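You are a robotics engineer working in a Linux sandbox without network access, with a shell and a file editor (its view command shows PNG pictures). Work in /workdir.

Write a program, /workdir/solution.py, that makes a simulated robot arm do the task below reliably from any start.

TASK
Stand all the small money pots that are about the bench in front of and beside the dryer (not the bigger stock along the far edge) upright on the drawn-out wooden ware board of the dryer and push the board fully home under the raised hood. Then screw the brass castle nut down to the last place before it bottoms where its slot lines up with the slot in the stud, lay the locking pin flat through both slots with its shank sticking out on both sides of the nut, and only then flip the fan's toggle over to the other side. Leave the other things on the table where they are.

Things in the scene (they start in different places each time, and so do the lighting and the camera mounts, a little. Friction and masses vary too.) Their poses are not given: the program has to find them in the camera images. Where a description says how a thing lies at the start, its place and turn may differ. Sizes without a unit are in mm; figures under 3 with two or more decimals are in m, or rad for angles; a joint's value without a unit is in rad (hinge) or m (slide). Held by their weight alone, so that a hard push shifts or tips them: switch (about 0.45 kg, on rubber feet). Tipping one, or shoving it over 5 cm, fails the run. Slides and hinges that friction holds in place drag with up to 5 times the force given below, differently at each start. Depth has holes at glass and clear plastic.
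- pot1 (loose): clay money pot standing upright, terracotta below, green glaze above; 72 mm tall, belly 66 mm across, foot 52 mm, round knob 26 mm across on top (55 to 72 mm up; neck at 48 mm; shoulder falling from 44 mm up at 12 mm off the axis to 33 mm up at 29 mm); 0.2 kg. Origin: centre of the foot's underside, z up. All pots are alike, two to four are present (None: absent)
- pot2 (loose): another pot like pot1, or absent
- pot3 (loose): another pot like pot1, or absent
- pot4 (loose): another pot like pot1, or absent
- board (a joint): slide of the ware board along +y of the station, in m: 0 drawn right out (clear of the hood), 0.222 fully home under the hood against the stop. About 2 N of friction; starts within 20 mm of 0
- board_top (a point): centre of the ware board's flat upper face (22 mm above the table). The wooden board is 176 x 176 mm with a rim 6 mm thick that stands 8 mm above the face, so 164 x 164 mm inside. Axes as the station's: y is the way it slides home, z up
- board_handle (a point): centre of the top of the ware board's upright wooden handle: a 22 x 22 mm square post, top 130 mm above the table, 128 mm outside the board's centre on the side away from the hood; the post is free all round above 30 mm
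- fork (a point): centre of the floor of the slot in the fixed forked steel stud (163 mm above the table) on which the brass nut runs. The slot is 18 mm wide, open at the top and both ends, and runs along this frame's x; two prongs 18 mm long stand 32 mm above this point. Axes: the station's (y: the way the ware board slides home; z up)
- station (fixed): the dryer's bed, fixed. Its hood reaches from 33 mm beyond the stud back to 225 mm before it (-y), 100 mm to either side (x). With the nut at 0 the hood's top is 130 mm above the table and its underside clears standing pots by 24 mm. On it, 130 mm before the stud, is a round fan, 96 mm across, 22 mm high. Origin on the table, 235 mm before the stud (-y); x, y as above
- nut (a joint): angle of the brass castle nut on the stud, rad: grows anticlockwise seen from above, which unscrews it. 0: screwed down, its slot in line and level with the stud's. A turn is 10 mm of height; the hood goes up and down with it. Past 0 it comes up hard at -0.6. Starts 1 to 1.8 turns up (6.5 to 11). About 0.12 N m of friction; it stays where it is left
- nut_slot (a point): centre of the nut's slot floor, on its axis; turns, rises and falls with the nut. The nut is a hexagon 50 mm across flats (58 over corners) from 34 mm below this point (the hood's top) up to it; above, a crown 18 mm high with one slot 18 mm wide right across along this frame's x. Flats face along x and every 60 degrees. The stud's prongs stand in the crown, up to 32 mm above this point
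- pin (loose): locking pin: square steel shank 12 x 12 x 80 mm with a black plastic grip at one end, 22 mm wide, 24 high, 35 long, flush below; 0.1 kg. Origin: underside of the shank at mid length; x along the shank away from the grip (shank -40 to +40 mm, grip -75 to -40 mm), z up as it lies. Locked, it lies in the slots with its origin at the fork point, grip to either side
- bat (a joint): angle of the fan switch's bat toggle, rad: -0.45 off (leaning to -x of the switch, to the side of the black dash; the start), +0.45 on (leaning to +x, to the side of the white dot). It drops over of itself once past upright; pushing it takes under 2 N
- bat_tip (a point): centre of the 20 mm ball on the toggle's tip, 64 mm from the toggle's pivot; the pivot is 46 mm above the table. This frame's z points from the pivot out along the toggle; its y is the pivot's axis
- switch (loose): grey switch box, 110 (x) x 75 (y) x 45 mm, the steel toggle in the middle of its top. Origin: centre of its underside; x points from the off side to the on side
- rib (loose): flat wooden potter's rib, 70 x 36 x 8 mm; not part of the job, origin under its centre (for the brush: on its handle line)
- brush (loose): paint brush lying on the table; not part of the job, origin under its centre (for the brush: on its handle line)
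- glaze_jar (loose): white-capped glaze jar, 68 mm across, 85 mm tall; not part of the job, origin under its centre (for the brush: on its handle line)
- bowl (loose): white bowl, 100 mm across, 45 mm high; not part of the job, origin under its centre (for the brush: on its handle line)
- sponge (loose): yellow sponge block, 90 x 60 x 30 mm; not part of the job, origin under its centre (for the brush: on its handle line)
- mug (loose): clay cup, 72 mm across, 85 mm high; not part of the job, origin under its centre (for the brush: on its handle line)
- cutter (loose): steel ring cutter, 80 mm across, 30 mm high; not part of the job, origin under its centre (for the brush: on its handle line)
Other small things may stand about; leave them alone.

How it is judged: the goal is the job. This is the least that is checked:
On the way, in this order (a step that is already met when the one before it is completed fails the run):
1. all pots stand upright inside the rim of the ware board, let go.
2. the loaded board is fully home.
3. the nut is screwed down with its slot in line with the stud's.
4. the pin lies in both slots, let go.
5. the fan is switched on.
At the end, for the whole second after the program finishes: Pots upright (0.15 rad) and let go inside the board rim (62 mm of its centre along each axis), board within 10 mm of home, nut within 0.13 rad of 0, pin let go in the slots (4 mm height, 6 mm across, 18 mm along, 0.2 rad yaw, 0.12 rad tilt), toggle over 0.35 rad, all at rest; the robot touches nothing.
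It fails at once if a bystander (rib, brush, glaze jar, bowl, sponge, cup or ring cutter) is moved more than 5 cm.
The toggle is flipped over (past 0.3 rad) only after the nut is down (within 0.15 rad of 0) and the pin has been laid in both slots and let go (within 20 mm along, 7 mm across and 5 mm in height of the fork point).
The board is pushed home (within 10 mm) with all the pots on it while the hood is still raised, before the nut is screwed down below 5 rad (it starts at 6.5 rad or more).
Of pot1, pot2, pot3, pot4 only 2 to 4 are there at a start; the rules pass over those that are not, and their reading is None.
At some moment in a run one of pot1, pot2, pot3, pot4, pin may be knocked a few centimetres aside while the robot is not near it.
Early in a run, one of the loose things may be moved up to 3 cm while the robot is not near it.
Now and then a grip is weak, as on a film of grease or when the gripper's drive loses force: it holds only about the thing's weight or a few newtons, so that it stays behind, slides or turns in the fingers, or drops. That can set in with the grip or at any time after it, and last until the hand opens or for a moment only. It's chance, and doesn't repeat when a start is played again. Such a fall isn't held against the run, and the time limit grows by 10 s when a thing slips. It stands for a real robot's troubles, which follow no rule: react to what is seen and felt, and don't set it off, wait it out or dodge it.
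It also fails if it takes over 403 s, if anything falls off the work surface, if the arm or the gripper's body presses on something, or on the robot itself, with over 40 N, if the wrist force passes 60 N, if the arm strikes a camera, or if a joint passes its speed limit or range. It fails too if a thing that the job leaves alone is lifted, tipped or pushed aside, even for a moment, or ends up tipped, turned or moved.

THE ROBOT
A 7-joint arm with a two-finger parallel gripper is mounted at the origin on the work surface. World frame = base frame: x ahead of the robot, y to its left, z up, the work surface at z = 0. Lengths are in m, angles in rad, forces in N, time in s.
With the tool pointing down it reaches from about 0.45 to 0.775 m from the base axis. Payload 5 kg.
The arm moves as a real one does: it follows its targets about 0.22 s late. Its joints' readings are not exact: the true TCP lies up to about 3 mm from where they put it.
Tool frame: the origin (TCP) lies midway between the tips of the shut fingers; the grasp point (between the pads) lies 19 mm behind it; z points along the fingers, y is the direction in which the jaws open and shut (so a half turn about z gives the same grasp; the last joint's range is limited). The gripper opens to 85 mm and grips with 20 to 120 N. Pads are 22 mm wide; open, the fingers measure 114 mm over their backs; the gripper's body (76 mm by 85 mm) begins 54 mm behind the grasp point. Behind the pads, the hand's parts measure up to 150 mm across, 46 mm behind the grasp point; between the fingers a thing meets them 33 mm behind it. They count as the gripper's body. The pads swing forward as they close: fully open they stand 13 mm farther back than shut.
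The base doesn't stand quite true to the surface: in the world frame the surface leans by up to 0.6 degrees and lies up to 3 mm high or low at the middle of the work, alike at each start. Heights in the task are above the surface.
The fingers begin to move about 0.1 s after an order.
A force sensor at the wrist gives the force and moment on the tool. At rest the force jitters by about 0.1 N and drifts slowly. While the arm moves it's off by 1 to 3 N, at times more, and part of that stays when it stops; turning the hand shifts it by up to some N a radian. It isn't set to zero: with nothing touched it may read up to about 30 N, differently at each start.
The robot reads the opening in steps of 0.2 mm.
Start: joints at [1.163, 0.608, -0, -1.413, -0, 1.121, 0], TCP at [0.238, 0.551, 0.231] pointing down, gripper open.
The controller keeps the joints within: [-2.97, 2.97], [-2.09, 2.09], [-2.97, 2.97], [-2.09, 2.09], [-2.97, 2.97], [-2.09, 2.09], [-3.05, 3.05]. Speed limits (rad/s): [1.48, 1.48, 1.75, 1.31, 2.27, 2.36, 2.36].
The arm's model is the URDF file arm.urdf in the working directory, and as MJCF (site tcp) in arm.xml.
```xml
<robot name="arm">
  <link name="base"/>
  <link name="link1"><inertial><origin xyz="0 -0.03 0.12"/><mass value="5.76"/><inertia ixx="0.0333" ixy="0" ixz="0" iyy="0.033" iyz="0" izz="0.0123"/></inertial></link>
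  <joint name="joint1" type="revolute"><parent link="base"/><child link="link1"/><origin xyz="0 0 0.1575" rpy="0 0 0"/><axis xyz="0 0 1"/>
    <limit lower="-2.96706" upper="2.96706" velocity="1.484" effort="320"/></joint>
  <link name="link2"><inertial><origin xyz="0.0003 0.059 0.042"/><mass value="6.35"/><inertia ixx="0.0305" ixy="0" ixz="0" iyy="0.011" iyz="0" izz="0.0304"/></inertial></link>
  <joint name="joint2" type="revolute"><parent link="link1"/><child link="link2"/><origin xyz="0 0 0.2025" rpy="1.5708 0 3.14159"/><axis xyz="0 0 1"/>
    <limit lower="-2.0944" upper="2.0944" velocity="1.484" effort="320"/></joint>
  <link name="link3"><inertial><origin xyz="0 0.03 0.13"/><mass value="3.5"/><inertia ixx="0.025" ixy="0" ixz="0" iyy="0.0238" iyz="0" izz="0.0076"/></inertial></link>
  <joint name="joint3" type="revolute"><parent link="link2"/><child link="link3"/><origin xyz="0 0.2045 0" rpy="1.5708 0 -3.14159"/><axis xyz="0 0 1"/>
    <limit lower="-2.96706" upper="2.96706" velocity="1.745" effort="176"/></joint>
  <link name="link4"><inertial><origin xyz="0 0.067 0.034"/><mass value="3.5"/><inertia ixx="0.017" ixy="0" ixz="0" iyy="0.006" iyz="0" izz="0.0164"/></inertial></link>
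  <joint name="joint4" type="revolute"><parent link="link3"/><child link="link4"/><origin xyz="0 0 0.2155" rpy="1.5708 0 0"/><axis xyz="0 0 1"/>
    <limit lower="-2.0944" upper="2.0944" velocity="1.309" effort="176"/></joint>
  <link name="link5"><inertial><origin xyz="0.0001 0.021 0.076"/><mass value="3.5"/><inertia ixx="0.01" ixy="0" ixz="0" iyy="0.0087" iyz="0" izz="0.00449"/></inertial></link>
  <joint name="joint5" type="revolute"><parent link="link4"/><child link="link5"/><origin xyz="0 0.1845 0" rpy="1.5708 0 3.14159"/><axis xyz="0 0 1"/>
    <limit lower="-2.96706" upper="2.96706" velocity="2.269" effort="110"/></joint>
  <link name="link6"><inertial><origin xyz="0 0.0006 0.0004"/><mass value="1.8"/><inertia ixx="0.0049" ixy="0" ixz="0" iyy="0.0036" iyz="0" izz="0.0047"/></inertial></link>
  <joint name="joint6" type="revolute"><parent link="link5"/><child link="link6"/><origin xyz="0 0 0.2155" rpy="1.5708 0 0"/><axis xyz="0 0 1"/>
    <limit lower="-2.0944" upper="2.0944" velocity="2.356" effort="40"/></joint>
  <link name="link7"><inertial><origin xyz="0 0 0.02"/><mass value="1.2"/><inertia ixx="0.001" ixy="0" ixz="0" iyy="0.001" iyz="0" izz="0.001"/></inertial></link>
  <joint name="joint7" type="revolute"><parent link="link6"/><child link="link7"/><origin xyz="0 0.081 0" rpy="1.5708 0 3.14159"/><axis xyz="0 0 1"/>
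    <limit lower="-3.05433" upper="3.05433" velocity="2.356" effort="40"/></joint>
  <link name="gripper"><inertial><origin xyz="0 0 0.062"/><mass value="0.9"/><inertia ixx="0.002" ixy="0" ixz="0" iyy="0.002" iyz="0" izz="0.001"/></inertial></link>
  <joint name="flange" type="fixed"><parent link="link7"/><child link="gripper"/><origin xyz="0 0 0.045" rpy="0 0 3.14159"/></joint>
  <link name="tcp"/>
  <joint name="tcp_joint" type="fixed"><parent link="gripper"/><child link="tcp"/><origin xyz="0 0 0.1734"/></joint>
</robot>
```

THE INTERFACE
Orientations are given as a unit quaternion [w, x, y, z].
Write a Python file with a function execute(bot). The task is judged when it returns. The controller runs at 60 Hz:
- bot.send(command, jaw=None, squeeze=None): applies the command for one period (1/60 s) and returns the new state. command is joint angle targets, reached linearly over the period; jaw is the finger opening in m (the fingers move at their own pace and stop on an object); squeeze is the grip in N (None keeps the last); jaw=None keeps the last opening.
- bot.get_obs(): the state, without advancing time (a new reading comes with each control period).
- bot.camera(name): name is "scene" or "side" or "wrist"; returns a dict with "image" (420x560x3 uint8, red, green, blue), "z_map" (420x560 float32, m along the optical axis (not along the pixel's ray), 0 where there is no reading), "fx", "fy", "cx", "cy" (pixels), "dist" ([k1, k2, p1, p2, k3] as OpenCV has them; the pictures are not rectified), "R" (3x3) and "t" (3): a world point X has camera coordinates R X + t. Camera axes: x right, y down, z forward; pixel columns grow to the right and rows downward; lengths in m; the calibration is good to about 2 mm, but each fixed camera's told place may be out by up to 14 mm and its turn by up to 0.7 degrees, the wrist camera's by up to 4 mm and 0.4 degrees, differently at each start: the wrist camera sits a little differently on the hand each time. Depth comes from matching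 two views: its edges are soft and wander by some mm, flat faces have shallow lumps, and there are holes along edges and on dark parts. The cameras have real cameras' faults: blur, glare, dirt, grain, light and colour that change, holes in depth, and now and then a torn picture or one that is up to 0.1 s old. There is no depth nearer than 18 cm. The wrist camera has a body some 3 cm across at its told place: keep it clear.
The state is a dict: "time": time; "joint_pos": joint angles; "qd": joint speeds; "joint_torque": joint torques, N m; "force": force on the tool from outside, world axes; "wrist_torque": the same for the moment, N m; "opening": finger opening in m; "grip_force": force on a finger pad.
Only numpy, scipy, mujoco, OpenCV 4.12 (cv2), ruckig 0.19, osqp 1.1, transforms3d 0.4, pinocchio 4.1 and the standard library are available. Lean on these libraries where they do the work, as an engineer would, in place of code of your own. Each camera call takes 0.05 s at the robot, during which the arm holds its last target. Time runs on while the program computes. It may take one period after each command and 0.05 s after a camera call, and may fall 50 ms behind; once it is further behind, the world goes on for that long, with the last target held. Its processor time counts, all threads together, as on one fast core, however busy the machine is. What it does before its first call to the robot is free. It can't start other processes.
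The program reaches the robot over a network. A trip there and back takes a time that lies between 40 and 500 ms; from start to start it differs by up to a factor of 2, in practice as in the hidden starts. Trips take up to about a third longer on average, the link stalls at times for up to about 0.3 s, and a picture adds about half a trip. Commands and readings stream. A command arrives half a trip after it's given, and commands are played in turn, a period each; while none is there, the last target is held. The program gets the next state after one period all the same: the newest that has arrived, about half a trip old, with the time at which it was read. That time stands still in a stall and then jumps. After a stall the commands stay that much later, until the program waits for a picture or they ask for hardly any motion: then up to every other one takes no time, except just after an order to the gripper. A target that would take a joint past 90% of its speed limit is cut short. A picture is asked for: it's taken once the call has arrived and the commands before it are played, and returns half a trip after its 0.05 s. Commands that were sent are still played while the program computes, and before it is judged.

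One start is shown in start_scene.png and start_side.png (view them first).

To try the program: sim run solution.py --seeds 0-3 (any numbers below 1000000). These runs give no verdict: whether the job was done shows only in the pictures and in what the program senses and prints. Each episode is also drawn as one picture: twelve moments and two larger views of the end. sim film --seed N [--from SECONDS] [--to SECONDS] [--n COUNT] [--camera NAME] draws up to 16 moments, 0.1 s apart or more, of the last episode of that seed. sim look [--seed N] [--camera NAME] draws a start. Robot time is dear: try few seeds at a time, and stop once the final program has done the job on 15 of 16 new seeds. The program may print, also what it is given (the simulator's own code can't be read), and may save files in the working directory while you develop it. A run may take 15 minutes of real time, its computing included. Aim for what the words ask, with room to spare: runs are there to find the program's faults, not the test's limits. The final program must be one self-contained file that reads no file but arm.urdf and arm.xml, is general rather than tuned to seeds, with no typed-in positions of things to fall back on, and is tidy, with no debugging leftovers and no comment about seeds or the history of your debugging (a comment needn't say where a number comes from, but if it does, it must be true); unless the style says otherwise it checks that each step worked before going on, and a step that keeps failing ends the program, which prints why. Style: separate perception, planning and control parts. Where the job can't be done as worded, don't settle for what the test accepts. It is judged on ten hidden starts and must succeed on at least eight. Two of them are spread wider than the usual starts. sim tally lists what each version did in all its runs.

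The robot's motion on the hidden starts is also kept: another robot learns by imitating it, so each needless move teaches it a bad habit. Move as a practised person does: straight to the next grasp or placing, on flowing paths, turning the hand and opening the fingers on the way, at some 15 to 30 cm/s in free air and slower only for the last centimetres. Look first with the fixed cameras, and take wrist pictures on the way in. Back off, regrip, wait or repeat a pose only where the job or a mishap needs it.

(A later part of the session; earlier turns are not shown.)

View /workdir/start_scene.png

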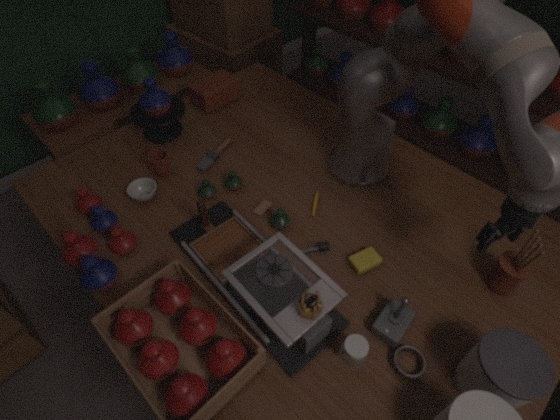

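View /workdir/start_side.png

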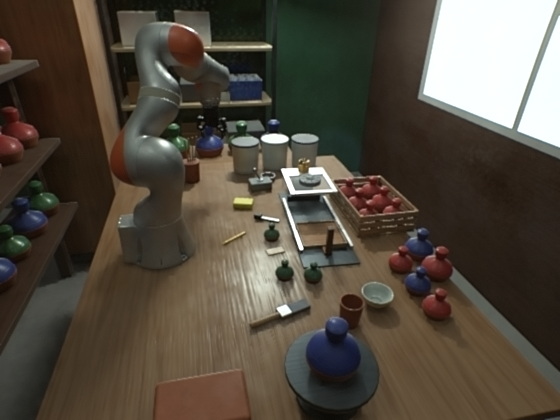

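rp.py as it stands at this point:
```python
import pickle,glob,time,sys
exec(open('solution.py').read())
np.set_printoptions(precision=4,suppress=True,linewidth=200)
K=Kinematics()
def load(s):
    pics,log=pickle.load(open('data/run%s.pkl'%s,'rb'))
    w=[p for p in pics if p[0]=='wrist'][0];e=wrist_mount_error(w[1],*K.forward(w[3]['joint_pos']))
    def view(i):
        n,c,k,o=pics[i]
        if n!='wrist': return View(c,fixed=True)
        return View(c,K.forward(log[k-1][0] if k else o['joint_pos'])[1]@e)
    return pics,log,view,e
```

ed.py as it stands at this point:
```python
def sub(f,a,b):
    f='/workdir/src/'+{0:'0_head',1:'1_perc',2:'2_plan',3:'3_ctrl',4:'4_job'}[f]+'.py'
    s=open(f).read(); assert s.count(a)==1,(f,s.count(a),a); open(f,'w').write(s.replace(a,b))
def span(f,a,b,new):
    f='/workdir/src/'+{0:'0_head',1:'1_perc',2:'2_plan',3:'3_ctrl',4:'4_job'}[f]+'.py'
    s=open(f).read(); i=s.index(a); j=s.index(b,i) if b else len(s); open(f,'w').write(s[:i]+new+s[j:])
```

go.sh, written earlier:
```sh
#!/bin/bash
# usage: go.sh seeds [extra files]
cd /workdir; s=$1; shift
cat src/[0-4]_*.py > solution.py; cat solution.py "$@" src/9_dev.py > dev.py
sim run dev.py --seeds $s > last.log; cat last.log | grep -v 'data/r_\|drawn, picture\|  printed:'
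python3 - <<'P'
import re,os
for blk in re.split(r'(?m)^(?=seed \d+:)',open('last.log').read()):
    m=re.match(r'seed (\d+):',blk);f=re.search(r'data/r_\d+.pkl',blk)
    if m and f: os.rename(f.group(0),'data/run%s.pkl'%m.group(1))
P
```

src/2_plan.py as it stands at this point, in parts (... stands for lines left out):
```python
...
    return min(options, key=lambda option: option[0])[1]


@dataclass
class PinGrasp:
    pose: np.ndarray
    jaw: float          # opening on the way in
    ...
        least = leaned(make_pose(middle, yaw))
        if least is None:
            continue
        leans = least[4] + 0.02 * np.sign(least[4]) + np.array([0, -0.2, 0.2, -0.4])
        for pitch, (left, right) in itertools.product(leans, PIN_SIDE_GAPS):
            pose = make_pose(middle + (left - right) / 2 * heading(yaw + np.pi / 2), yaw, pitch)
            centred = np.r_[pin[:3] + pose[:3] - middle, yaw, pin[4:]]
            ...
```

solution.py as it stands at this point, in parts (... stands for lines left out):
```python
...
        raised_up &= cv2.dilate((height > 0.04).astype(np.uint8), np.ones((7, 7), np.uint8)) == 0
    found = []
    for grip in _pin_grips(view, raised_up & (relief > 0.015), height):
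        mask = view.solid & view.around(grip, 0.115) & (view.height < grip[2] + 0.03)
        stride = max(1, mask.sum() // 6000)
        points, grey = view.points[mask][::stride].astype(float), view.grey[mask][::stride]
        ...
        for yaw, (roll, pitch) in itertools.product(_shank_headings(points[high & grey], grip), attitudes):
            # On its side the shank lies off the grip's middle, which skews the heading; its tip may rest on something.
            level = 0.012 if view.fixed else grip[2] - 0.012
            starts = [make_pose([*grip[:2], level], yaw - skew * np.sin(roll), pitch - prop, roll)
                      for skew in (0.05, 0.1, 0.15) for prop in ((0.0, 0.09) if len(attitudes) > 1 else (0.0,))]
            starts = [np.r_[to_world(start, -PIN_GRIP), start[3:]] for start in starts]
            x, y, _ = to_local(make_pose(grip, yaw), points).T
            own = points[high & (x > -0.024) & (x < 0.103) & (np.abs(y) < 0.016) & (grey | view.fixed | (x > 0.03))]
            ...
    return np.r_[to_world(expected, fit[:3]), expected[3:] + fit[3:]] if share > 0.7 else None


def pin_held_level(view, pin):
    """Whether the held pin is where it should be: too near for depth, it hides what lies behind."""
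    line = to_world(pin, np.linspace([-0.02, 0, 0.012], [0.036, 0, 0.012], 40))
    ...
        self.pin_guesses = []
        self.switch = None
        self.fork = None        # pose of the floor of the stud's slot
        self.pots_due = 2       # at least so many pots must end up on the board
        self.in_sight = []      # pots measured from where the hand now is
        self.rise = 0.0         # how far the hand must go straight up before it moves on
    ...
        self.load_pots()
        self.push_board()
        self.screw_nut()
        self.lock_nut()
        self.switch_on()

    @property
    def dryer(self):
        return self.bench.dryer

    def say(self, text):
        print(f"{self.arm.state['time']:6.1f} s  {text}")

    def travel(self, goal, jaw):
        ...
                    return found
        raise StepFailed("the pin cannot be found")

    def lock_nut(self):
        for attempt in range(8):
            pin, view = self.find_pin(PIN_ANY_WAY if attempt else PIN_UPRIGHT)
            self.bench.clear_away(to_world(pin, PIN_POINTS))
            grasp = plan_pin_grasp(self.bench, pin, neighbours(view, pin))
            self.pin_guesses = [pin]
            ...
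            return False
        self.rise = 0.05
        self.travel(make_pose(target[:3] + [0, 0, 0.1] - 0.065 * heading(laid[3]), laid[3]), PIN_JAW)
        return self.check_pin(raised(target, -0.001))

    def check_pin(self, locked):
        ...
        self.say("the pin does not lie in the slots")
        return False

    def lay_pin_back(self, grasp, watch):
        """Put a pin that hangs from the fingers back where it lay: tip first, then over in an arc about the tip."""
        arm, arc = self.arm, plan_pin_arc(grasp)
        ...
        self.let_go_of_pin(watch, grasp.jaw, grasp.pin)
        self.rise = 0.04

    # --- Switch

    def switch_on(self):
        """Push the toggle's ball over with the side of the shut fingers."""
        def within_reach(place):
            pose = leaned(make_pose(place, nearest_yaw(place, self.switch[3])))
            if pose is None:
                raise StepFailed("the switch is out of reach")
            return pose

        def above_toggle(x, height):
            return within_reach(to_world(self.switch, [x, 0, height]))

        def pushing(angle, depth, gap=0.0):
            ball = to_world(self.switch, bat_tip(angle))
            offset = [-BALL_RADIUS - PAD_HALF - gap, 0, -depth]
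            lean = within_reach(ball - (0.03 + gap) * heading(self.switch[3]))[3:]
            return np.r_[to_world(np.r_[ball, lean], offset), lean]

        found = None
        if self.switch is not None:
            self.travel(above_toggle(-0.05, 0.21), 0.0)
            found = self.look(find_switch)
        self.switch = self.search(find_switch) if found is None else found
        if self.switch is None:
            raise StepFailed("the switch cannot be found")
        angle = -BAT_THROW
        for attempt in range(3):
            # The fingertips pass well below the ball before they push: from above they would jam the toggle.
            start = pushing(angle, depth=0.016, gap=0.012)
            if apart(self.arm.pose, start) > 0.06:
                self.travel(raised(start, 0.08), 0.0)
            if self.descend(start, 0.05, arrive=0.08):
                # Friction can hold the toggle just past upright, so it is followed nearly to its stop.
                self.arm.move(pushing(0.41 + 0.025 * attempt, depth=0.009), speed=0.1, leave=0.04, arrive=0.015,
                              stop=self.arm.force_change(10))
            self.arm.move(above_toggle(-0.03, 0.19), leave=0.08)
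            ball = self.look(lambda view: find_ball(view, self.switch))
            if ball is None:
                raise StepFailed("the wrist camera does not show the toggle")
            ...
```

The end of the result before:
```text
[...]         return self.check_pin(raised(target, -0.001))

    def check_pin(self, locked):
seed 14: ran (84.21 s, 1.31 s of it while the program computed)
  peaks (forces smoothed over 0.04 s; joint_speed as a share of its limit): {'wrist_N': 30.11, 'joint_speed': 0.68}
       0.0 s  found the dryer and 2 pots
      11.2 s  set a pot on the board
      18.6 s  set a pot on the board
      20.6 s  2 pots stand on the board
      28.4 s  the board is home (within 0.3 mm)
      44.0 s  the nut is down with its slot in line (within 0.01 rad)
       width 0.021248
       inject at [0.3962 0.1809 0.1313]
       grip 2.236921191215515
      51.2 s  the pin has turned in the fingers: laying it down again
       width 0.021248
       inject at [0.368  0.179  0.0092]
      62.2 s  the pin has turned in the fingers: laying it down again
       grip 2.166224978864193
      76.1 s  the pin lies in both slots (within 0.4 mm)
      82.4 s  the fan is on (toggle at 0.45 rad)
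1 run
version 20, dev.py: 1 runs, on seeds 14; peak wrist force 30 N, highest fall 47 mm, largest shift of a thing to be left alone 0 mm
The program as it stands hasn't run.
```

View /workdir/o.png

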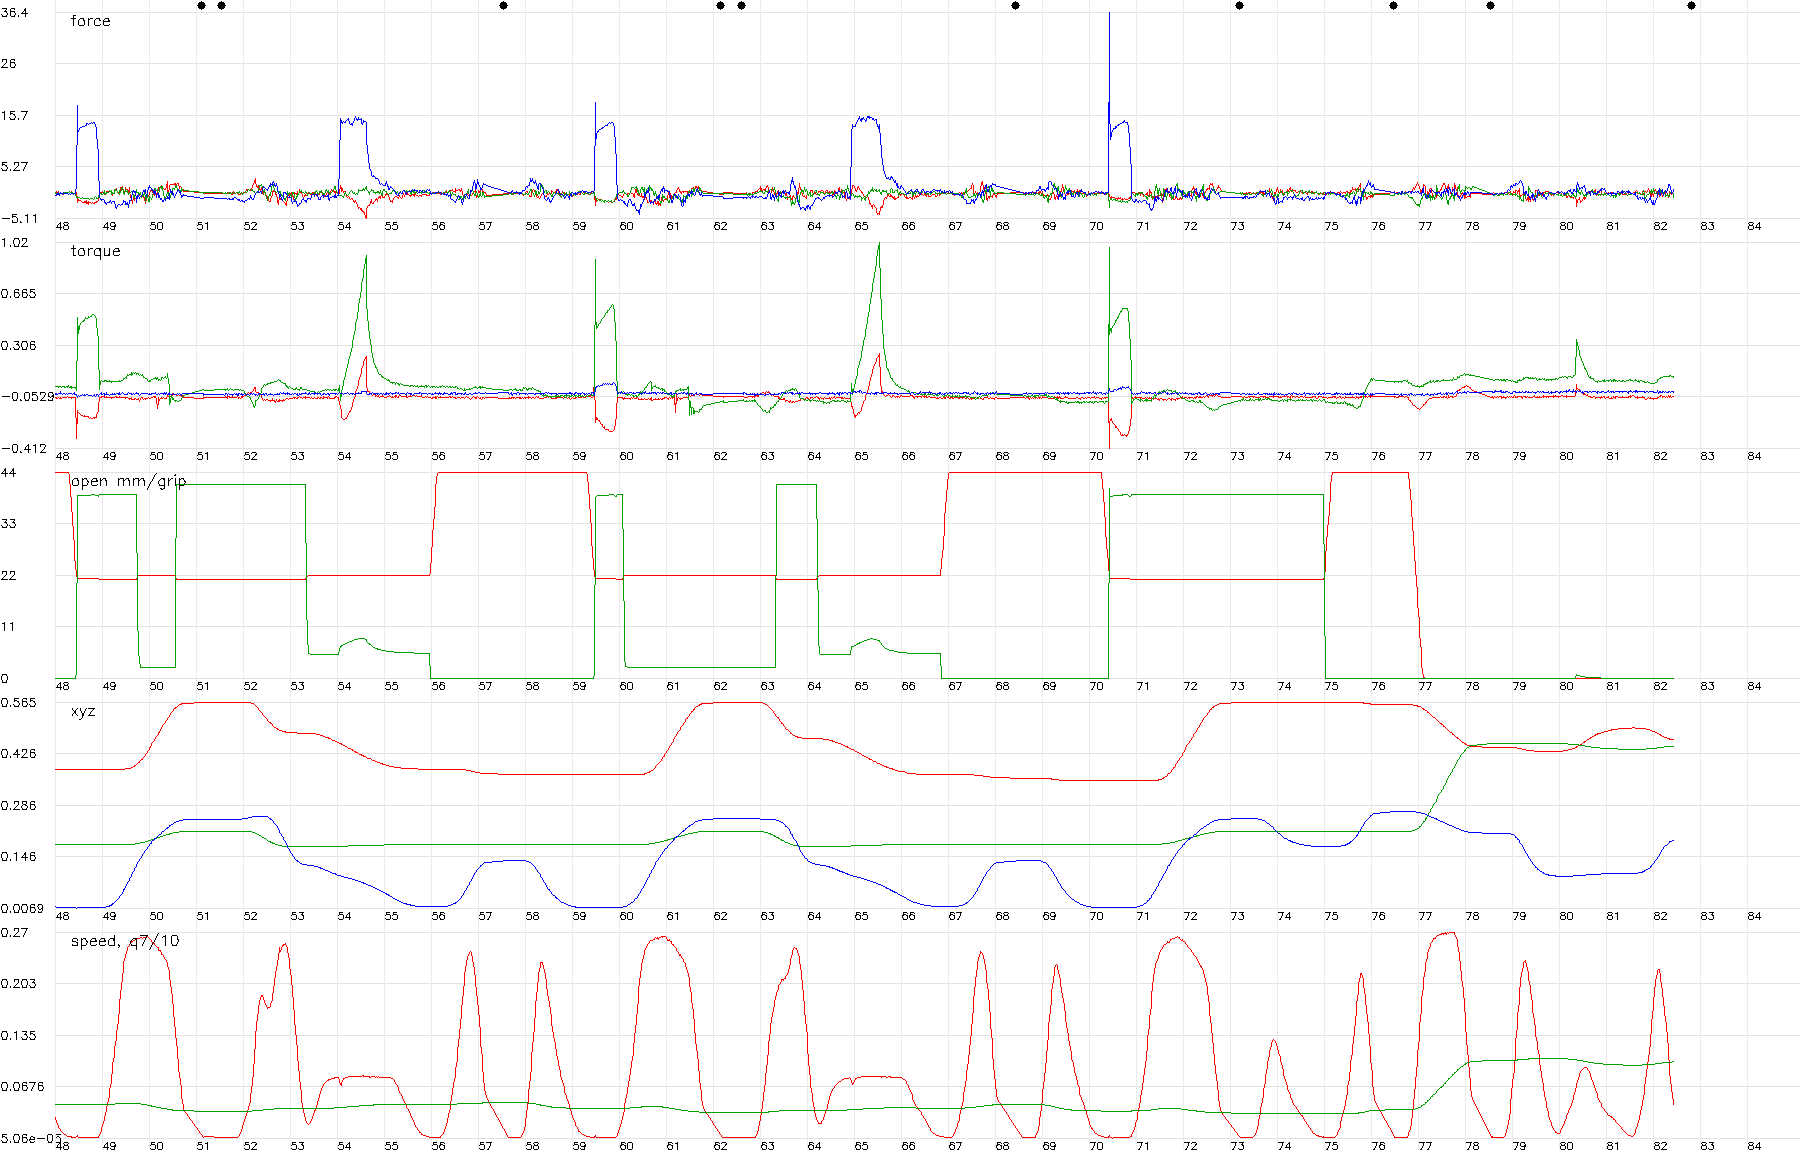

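```bash
cd /workdir && sim film --seed 14 --from 73.4 --to 84.2 --n 16 --camera scene; cp $(ls -t pics/film_*_14.png | head -1) o2.png
```

View /workdir/o2.png

View /workdir/pics/part_13_14.png

```text
picture: /workdir/pics/part_13_14.png
```

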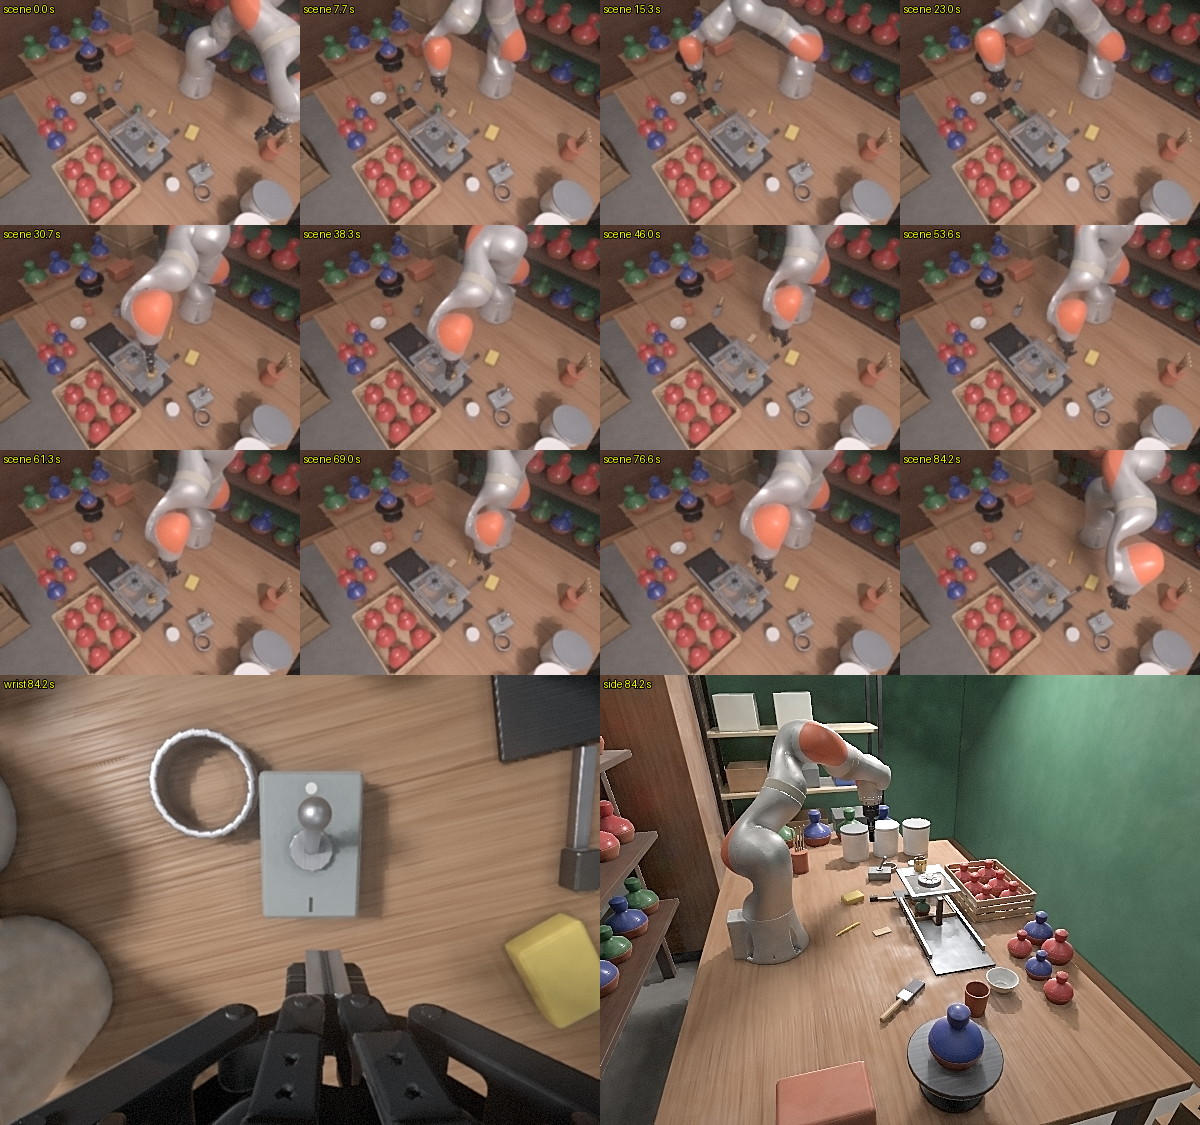

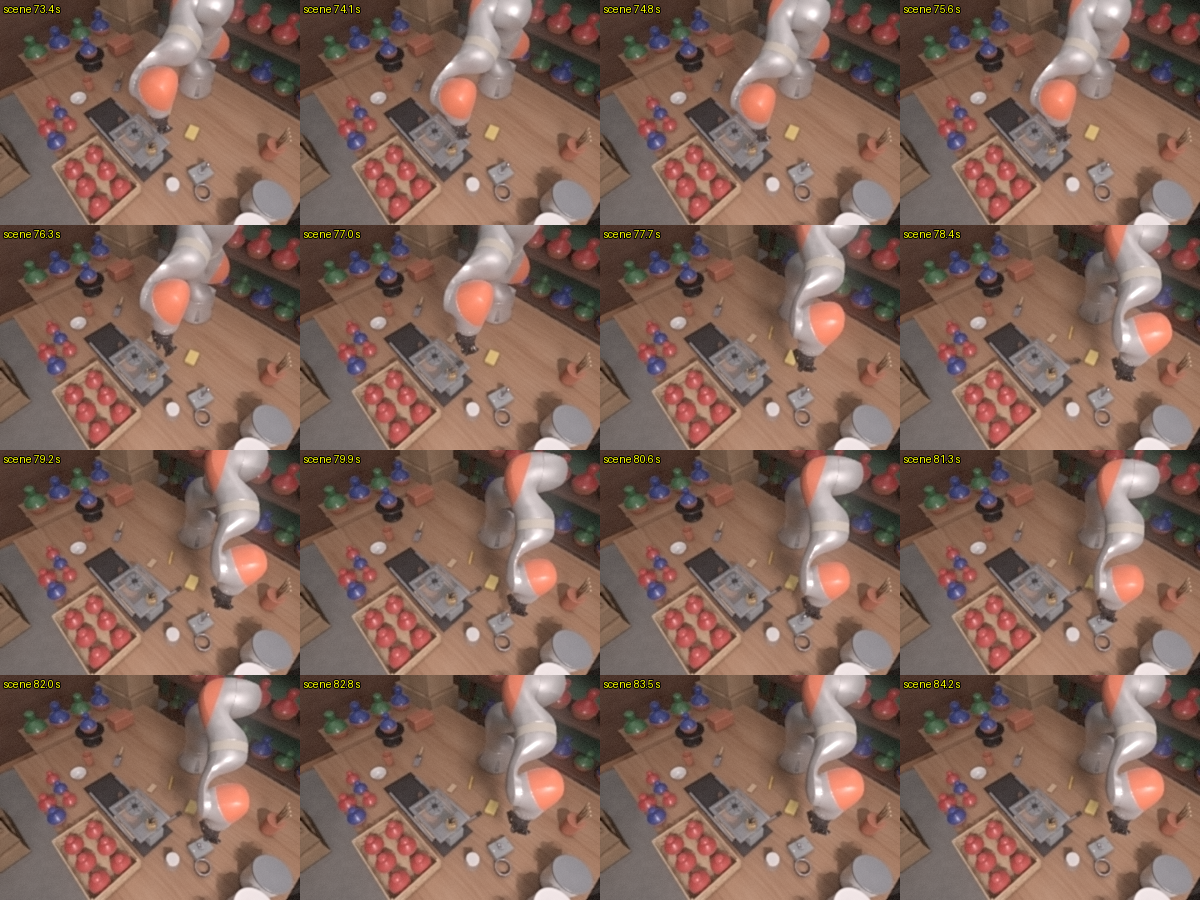

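```bash
cd /workdir && sim film --seed 14 --from 76.8 --to 78.3 --n 16 --camera wrist; python3 - <<'E'
import rp
from rp import *
for s,i in ((16,13),(9,15),(13,13),(17,14),(42,None)):
    pics,log,view,e=load(s)
    i=len(pics)-3
    d=fit_dryer(view(3),find_dryer(view(0)));d=replace(d,board=BOARD_HOME,lift=0)
    v=view(i);c,a=find_nut(view(i-3 if s!=9 and s!=42 else 10),d) or (None,None)
    r=find_pins(v,d,PIN_ANY_WAY)
    print(s,c,[(round(m,2),p) for m,p in r][:2])
    if r:
        b=Bench(d)
        try: print('   ',plan_pin_grasp(b,r[0][1],neighbours(v,r[0][1])))
        except StepFailed as x: print(x)
E
```

View /workdir/pics/part_14_14.png

```text
picture: /workdir/pics/part_14_14.png
16 [0.63   0.3254 0.1679] [(np.float64(0.92), array([0.6302, 0.3246, 0.1672, 6.2542, 0.0014, 0.    ])), (np.float64(0.65), array([0.6308, 0.3343, 0.1761, 6.2327, 0.075 , 1.5708]))]
    PinGrasp(pose=array([ 0.5727,  0.3263,  0.1713, -0.029 ,  0.    ,  0.    ]), jaw=0.044, width=0.022, pin=array([ 0.6302,  0.3246,  0.1672, -0.029 ,  0.0014,  0.    ]), on_grip=np.True_)
9 [0.5987 0.3183 0.1846] [(np.float64(0.9), array([ 0.6   ,  0.3176,  0.1697,  0.0839, -0.001 ,  0.    ])), (np.float64(0.65), array([ 0.6016,  0.3108,  0.1785,  0.1881,  0.0752, -1.5708]))]
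    PinGrasp(pose=array([0.5427, 0.3128, 0.1737, 0.0839, 0.    , 0.    ]), jaw=0.044, width=0.022, pin=array([ 0.6   ,  0.3176,  0.1697,  0.0839, -0.001 ,  0.    ]), on_grip=np.True_)
13 [0.6427 0.2371 0.1688] [(np.float64(0.89), array([ 0.6434,  0.2344,  0.1683,  6.2433, -0.0009,  0.    ])), (np.float64(0.63), array([ 0.6444,  0.2276,  0.177 ,  6.3426,  0.0742, -1.5708]))]
    PinGrasp(pose=array([ 0.5859,  0.2367,  0.1723, -0.0399,  0.    ,  0.    ]), jaw=0.044, width=0.022, pin=array([ 0.6434,  0.2344,  0.1683, -0.0399, -0.0009,  0.    ]), on_grip=np.True_)
17 [0.6307 0.2247 0.1678] [(np.float64(0.9), array([ 0.6318,  0.2264,  0.1673,  0.019 , -0.0012,  0.    ])), (np.float64(0.63), array([ 0.6324,  0.2346,  0.1762, -0.0329,  0.0712,  1.5708]))]
    PinGrasp(pose=array([0.5743, 0.2253, 0.1713, 0.019 , 0.    , 0.    ]), jaw=0.044, width=0.022, pin=array([ 0.6318,  0.2264,  0.1673,  0.019 , -0.0012,  0.    ]), on_grip=np.True_)
42 None [(np.float64(0.94), array([ 0.6123,  0.2396,  0.1664,  0.0347, -0.0007,  0.    ])), (np.float64(0.69), array([ 0.6134,  0.2328,  0.175 ,  0.0997,  0.0744, -1.5708]))]
    PinGrasp(pose=array([0.5548, 0.2376, 0.1704, 0.0347, 0.    , 0.    ]), jaw=0.044, width=0.022, pin=array([ 0.6123,  0.2396,  0.1664,  0.0347, -0.0007,  0.    ]), on_grip=np.True_)
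```

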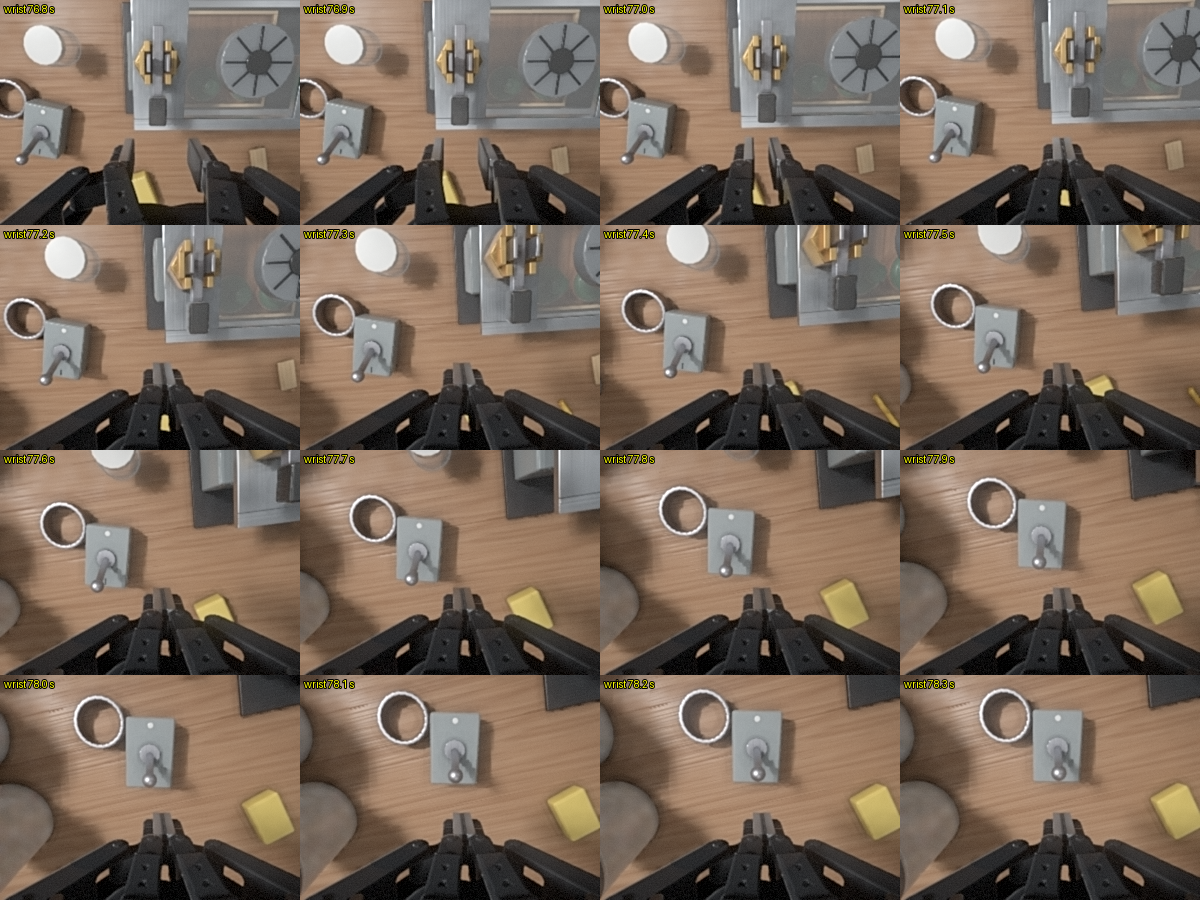

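```bash
cd /workdir && python3 - <<'E'
from ed import *
sub(1,'''def pin_held_level(view, pin):''','''def pin_offset(view, dryer, locked):
    """How far along the slot a fixed camera shows the pin's grip from its locked place; None if it is not there."""
    seen = fit_dryer(view, dryer)       # the dryer in the same picture takes out the camera's own error
    if seen is None:
        return None
    near = view.solid & view.around(seen.pose, 0.11)
    x, y, z = to_local(make_pose([*seen.pose[:2], FORK_FLOOR + seen.lift], locked[3]), view.points[near]).T
    top = (x < -0.032) & (np.abs(y) < 0.022) & (z > 0.016) & (z < 0.034)
    return np.median(x[top]) - PIN_GRIP[0] if view.area[near][top].sum() > 1.5e-4 else None


def pin_held_level(view, pin):''')
sub(1,'''            starts = [make_pose([*grip[:2], level], yaw - skew * np.sin(roll), pitch - prop, roll)
                      for skew in (0.05, 0.1, 0.15) for prop in ((0.0, 0.09) if len(attitudes) > 1 else (0.0,))]
''','''            props = (0.0, 0.09, 0.2, 0.32, 0.44, 0.56) if len(attitudes) > 1 else (0.0,)
            starts = [make_pose([*grip[:2], level], yaw - skew * np.sin(roll), pitch - prop, roll)
                      for skew in (0.05, 0.1, 0.15) for prop in props]
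''')
sub(1,'view.height < grip[2] + 0.03)','view.height < grip[2] + (0.03 if view.fixed else 0.05))')
sub(2,'''        leans = least[4] + 0.02 * np.sign(least[4]) + np.array([0, -0.2, 0.2, -0.4])
''','''        leans = list(least[4] + 0.02 * np.sign(least[4]) + np.array([0, -0.2, 0.2, -0.4]))
        if pin[4] < -0.2:
            leans = [pin[4], pin[4] / 2] + leans    # a pin that leans on something is taken square on
''')
sub(2,'''@dataclass
class PinGrasp:''','''def is_locked(pin, fork):
    """Whether the pin lies flat and upright in the slots, with its shank well out on both sides."""
    errors = np.r_[to_local(fork, pin[:3]), wrap(pin[3] - fork[3], np.pi), wrap(pin[4:])]
    return bool(np.all(np.abs(errors) < [0.010, 0.005, 0.003, 0.15, 0.08, 0.08]))


@dataclass
class PinGrasp:''')
sub(4,'''        self.lock_nut()
        self.switch_on()
''','''        self.lock_nut()
        # Something may knock the pin out again while the hand is away, so it is checked before and after the toggle.
        self.look_at_switch()
        if self.lock_again_if_need_be():
            self.look_at_switch()
        self.flip_toggle()
        self.lock_again_if_need_be()
        self.say("the job is done")
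''')
sub(4,'''        self.pots_due = 2 ''','''        self.locked_pin = None  # pose at which the pin was last seen lying in the slots
        self.pots_due = 2 ''')
span(4,'    def lock_nut(self):','            self.bench.clear_away(to_world(pin','''    def lock_again_if_need_be(self):
        """See from afar whether the pin is still in the slots, and put it back if not; True if the hand had to go."""
        for _ in range(2):
            view = self.arm.fixed_view("scene")
            offset = pin_offset(view, self.dryer, self.locked_pin)
            if offset is not None and abs(offset) < 0.01:
                return False
        self.say("the pin is no longer seen in the slots")
        self.pin_guesses = spot_pins(view, self.dryer, least=-0.3)[:offset is None] + [self.locked_pin]
        self.lock_nut(untouched=False)
        return True

    def lock_nut(self, untouched=True):
        for attempt in range(8):
            pin, view = self.find_pin(PIN_UPRIGHT if untouched and not attempt else PIN_ANY_WAY)
            if self.accept_pin(pin):
                return
''')
span(4,'        return self.check_pin(raised','    def lay_pin_back','''        pin = self.look(lambda view: pin_in_slot(view, target), 2)
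        self.pin_guesses = [target if pin is None else pin]
        if pin is not None and self.accept_pin(pin):
            return True
        self.say("the pin does not lie in the slots")
        return False

    def accept_pin(self, pin):
        """Whether the pin, seen at this pose, locks the nut."""
        if not is_locked(pin, self.fork):
            return False
        self.locked_pin = pin
        self.say(f"the pin lies in both slots (within {1000 * np.linalg.norm((pin - self.fork)[:3]):.1f} mm)")
        return True

''')
span(4,'    def switch_on(self):','        angle = -BAT_THROW\n','''    def look_at_switch(self):
        found = None
        if self.switch is not None:
            self.travel(above_toggle(self.switch, -0.05, 0.21), 0.0)
            found = self.look(find_switch)
        self.switch = self.search(find_switch) if found is None else found
        if self.switch is None:
            raise StepFailed("the switch cannot be found")

    def flip_toggle(self):
        """Push the toggle's ball over with the side of the shut fingers."""
''')
sub(4,'start = pushing(angle, depth','start = at_toggle(self.switch, angle, depth')
sub(4,'''                self.arm.move(pushing(0.41 + 0.025 * attempt, depth=0.009), speed=0.1, leave=0.04, arrive=0.015,
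                              stop=self.arm.force_change(10))''','''                end = at_toggle(self.switch, 0.41 + 0.025 * attempt, depth=0.009)
                self.arm.move(end, speed=0.1, leave=0.04, arrive=0.015, stop=self.arm.force_change(10))''')
sub(4,'''above_toggle(-0.03, 0.19), leave=0.08)
''','''above_toggle(self.switch, -0.03, 0.19), leave=0.08)
            self.rise = 0.0
''')
sub(4,'if apart(self.arm.pose, start) > 0.06:','if apart(self.arm.pose, start) > 0.06 or self.arm.jaw > 0:')
s=open('src/2_plan.py').read().rstrip('\n')+'''


# --- Switch

def along_switch(switch, place):
    """A pose at a place, with the wrist camera on the switch's on side."""
    pose = leaned(make_pose(place, nearest_yaw(place, switch[3])))
    if pose is None:
        raise StepFailed("the switch is out of reach")
    return pose


def above_toggle(switch, x, height):
    return along_switch(switch, to_world(switch, [x, 0, height]))


def at_toggle(switch, angle, depth, gap=0.0):
    """The pose with the side of the shut fingers behind the ball of a toggle at this angle, their tips below it."""
    ball = to_world(switch, bat_tip(angle))
    lean = along_switch(switch, ball - (0.03 + gap) * heading(switch[3]))[3:]
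    return np.r_[to_world(np.r_[ball, lean], [-BALL_RADIUS - PAD_HALF - gap, 0, -depth]), lean]


'''
open('src/2_plan.py','w').write(s)
E
cat > inj_off.py <<'E'


_po=pin_offset
def pin_offset(*a):
    r=_po(*a); print('   offset',r); return r
_pp=plan_pin_grasp
def plan_pin_grasp(b,pin,n):
    print('   pin',pin); r=_pp(b,pin,n); print('   grasp',r.pose,r.jaw,r.on_grip); return r
E
./go.sh 14,18,19 inj_off.py
```

```text
seed 14: ran (75.44 s, 1.32 s of it while the program computed)
  peaks (forces smoothed over 0.04 s; joint_speed as a share of its limit): {'wrist_N': 26.53, 'joint_speed': 0.68}
       0.0 s  found the dryer and 2 pots
      11.3 s  set a pot on the board
      18.7 s  set a pot on the board
      20.6 s  2 pots stand on the board
      28.5 s  the board is home (within 0.4 mm)
      44.0 s  the nut is down with its slot in line (within 0.00 rad)
       pin [0.4407 0.1739 0.0023 6.2096 0.     0.    ]
       grasp [ 0.383   0.1782  0.0067 -0.0736  0.04    0.    ] 0.044 True
      54.1 s  the pin lies in both slots (within 0.7 mm)
       offset None
       offset None
      56.2 s  the pin is no longer seen in the slots
       pin [0.4751 0.2156 0.0025 6.1633 0.003  0.    ]
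       grasp [ 0.4181  0.2225  0.0067 -0.1198  0.      0.    ] 0.044 True
      67.0 s  the pin lies in both slots (within 3.1 mm)
      73.3 s  the fan is on (toggle at 0.45 rad)
       offset 0.0008795698293051005
      73.3 s  the job is done
seed 18: ran (72.1 s, 1.65 s of it while the program computed)
  peaks (forces smoothed over 0.04 s; joint_speed as a share of its limit): {'wrist_N': 23.73, 'joint_speed': 0.68}
       0.0 s  found the dryer and 3 pots
      11.6 s  set a pot on the board
      18.3 s  set a pot on the board
      26.4 s  set a pot on the board
      27.8 s  3 pots stand on the board
      35.5 s  the board is home (within 0.2 mm)
      53.5 s  the nut is down with its slot in line (within 0.01 rad)
       pin [0.3883 0.2341 0.0036 0.4856 0.     0.    ]
       grasp [0.3367 0.2068 0.0092 0.4856 0.14   0.    ] 0.044 True
      63.3 s  the pin lies in both slots (within 1.6 mm)
       offset 0.007424538783072095
      69.8 s  the fan is on (toggle at 0.45 rad)
       offset 0.011983296527310242
       offset 0.009719092036835277
      69.8 s  the job is done
seed 19: ran (64.68 s, 1.21 s of it while the program computed)
  peaks (forces smoothed over 0.04 s; joint_speed as a share of its limit): {'wrist_N': 16.9, 'joint_speed': 0.68}
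       0.0 s  found the dryer and 2 pots
      11.1 s  set a pot on the board
      18.3 s  set a pot on the board
      19.8 s  2 pots stand on the board
      27.5 s  the board is home (within 0.4 mm)
      46.1 s  the nut is down with its slot in line (within 0.05 rad)
       pin [0.3689 0.1761 0.0034 5.7085 0.     0.    ]
       grasp [ 0.3182  0.2063  0.0108 -0.5747  0.32    0.    ] 0.0335 True
      56.4 s  the pin lies in both slots (within 2.0 mm)
       offset 0.0033214628929709653
      62.8 s  the fan is on (toggle at 0.45 rad)
       offset 0.002994426301251865
      62.8 s  the job is done
3 run
version 21, dev.py: 3 runs, on seeds 14,18-19; peak wrist force 26 N, highest fall 47 mm, largest shift of a thing to be left alone 17 mm
The program as it stands hasn't run.
```

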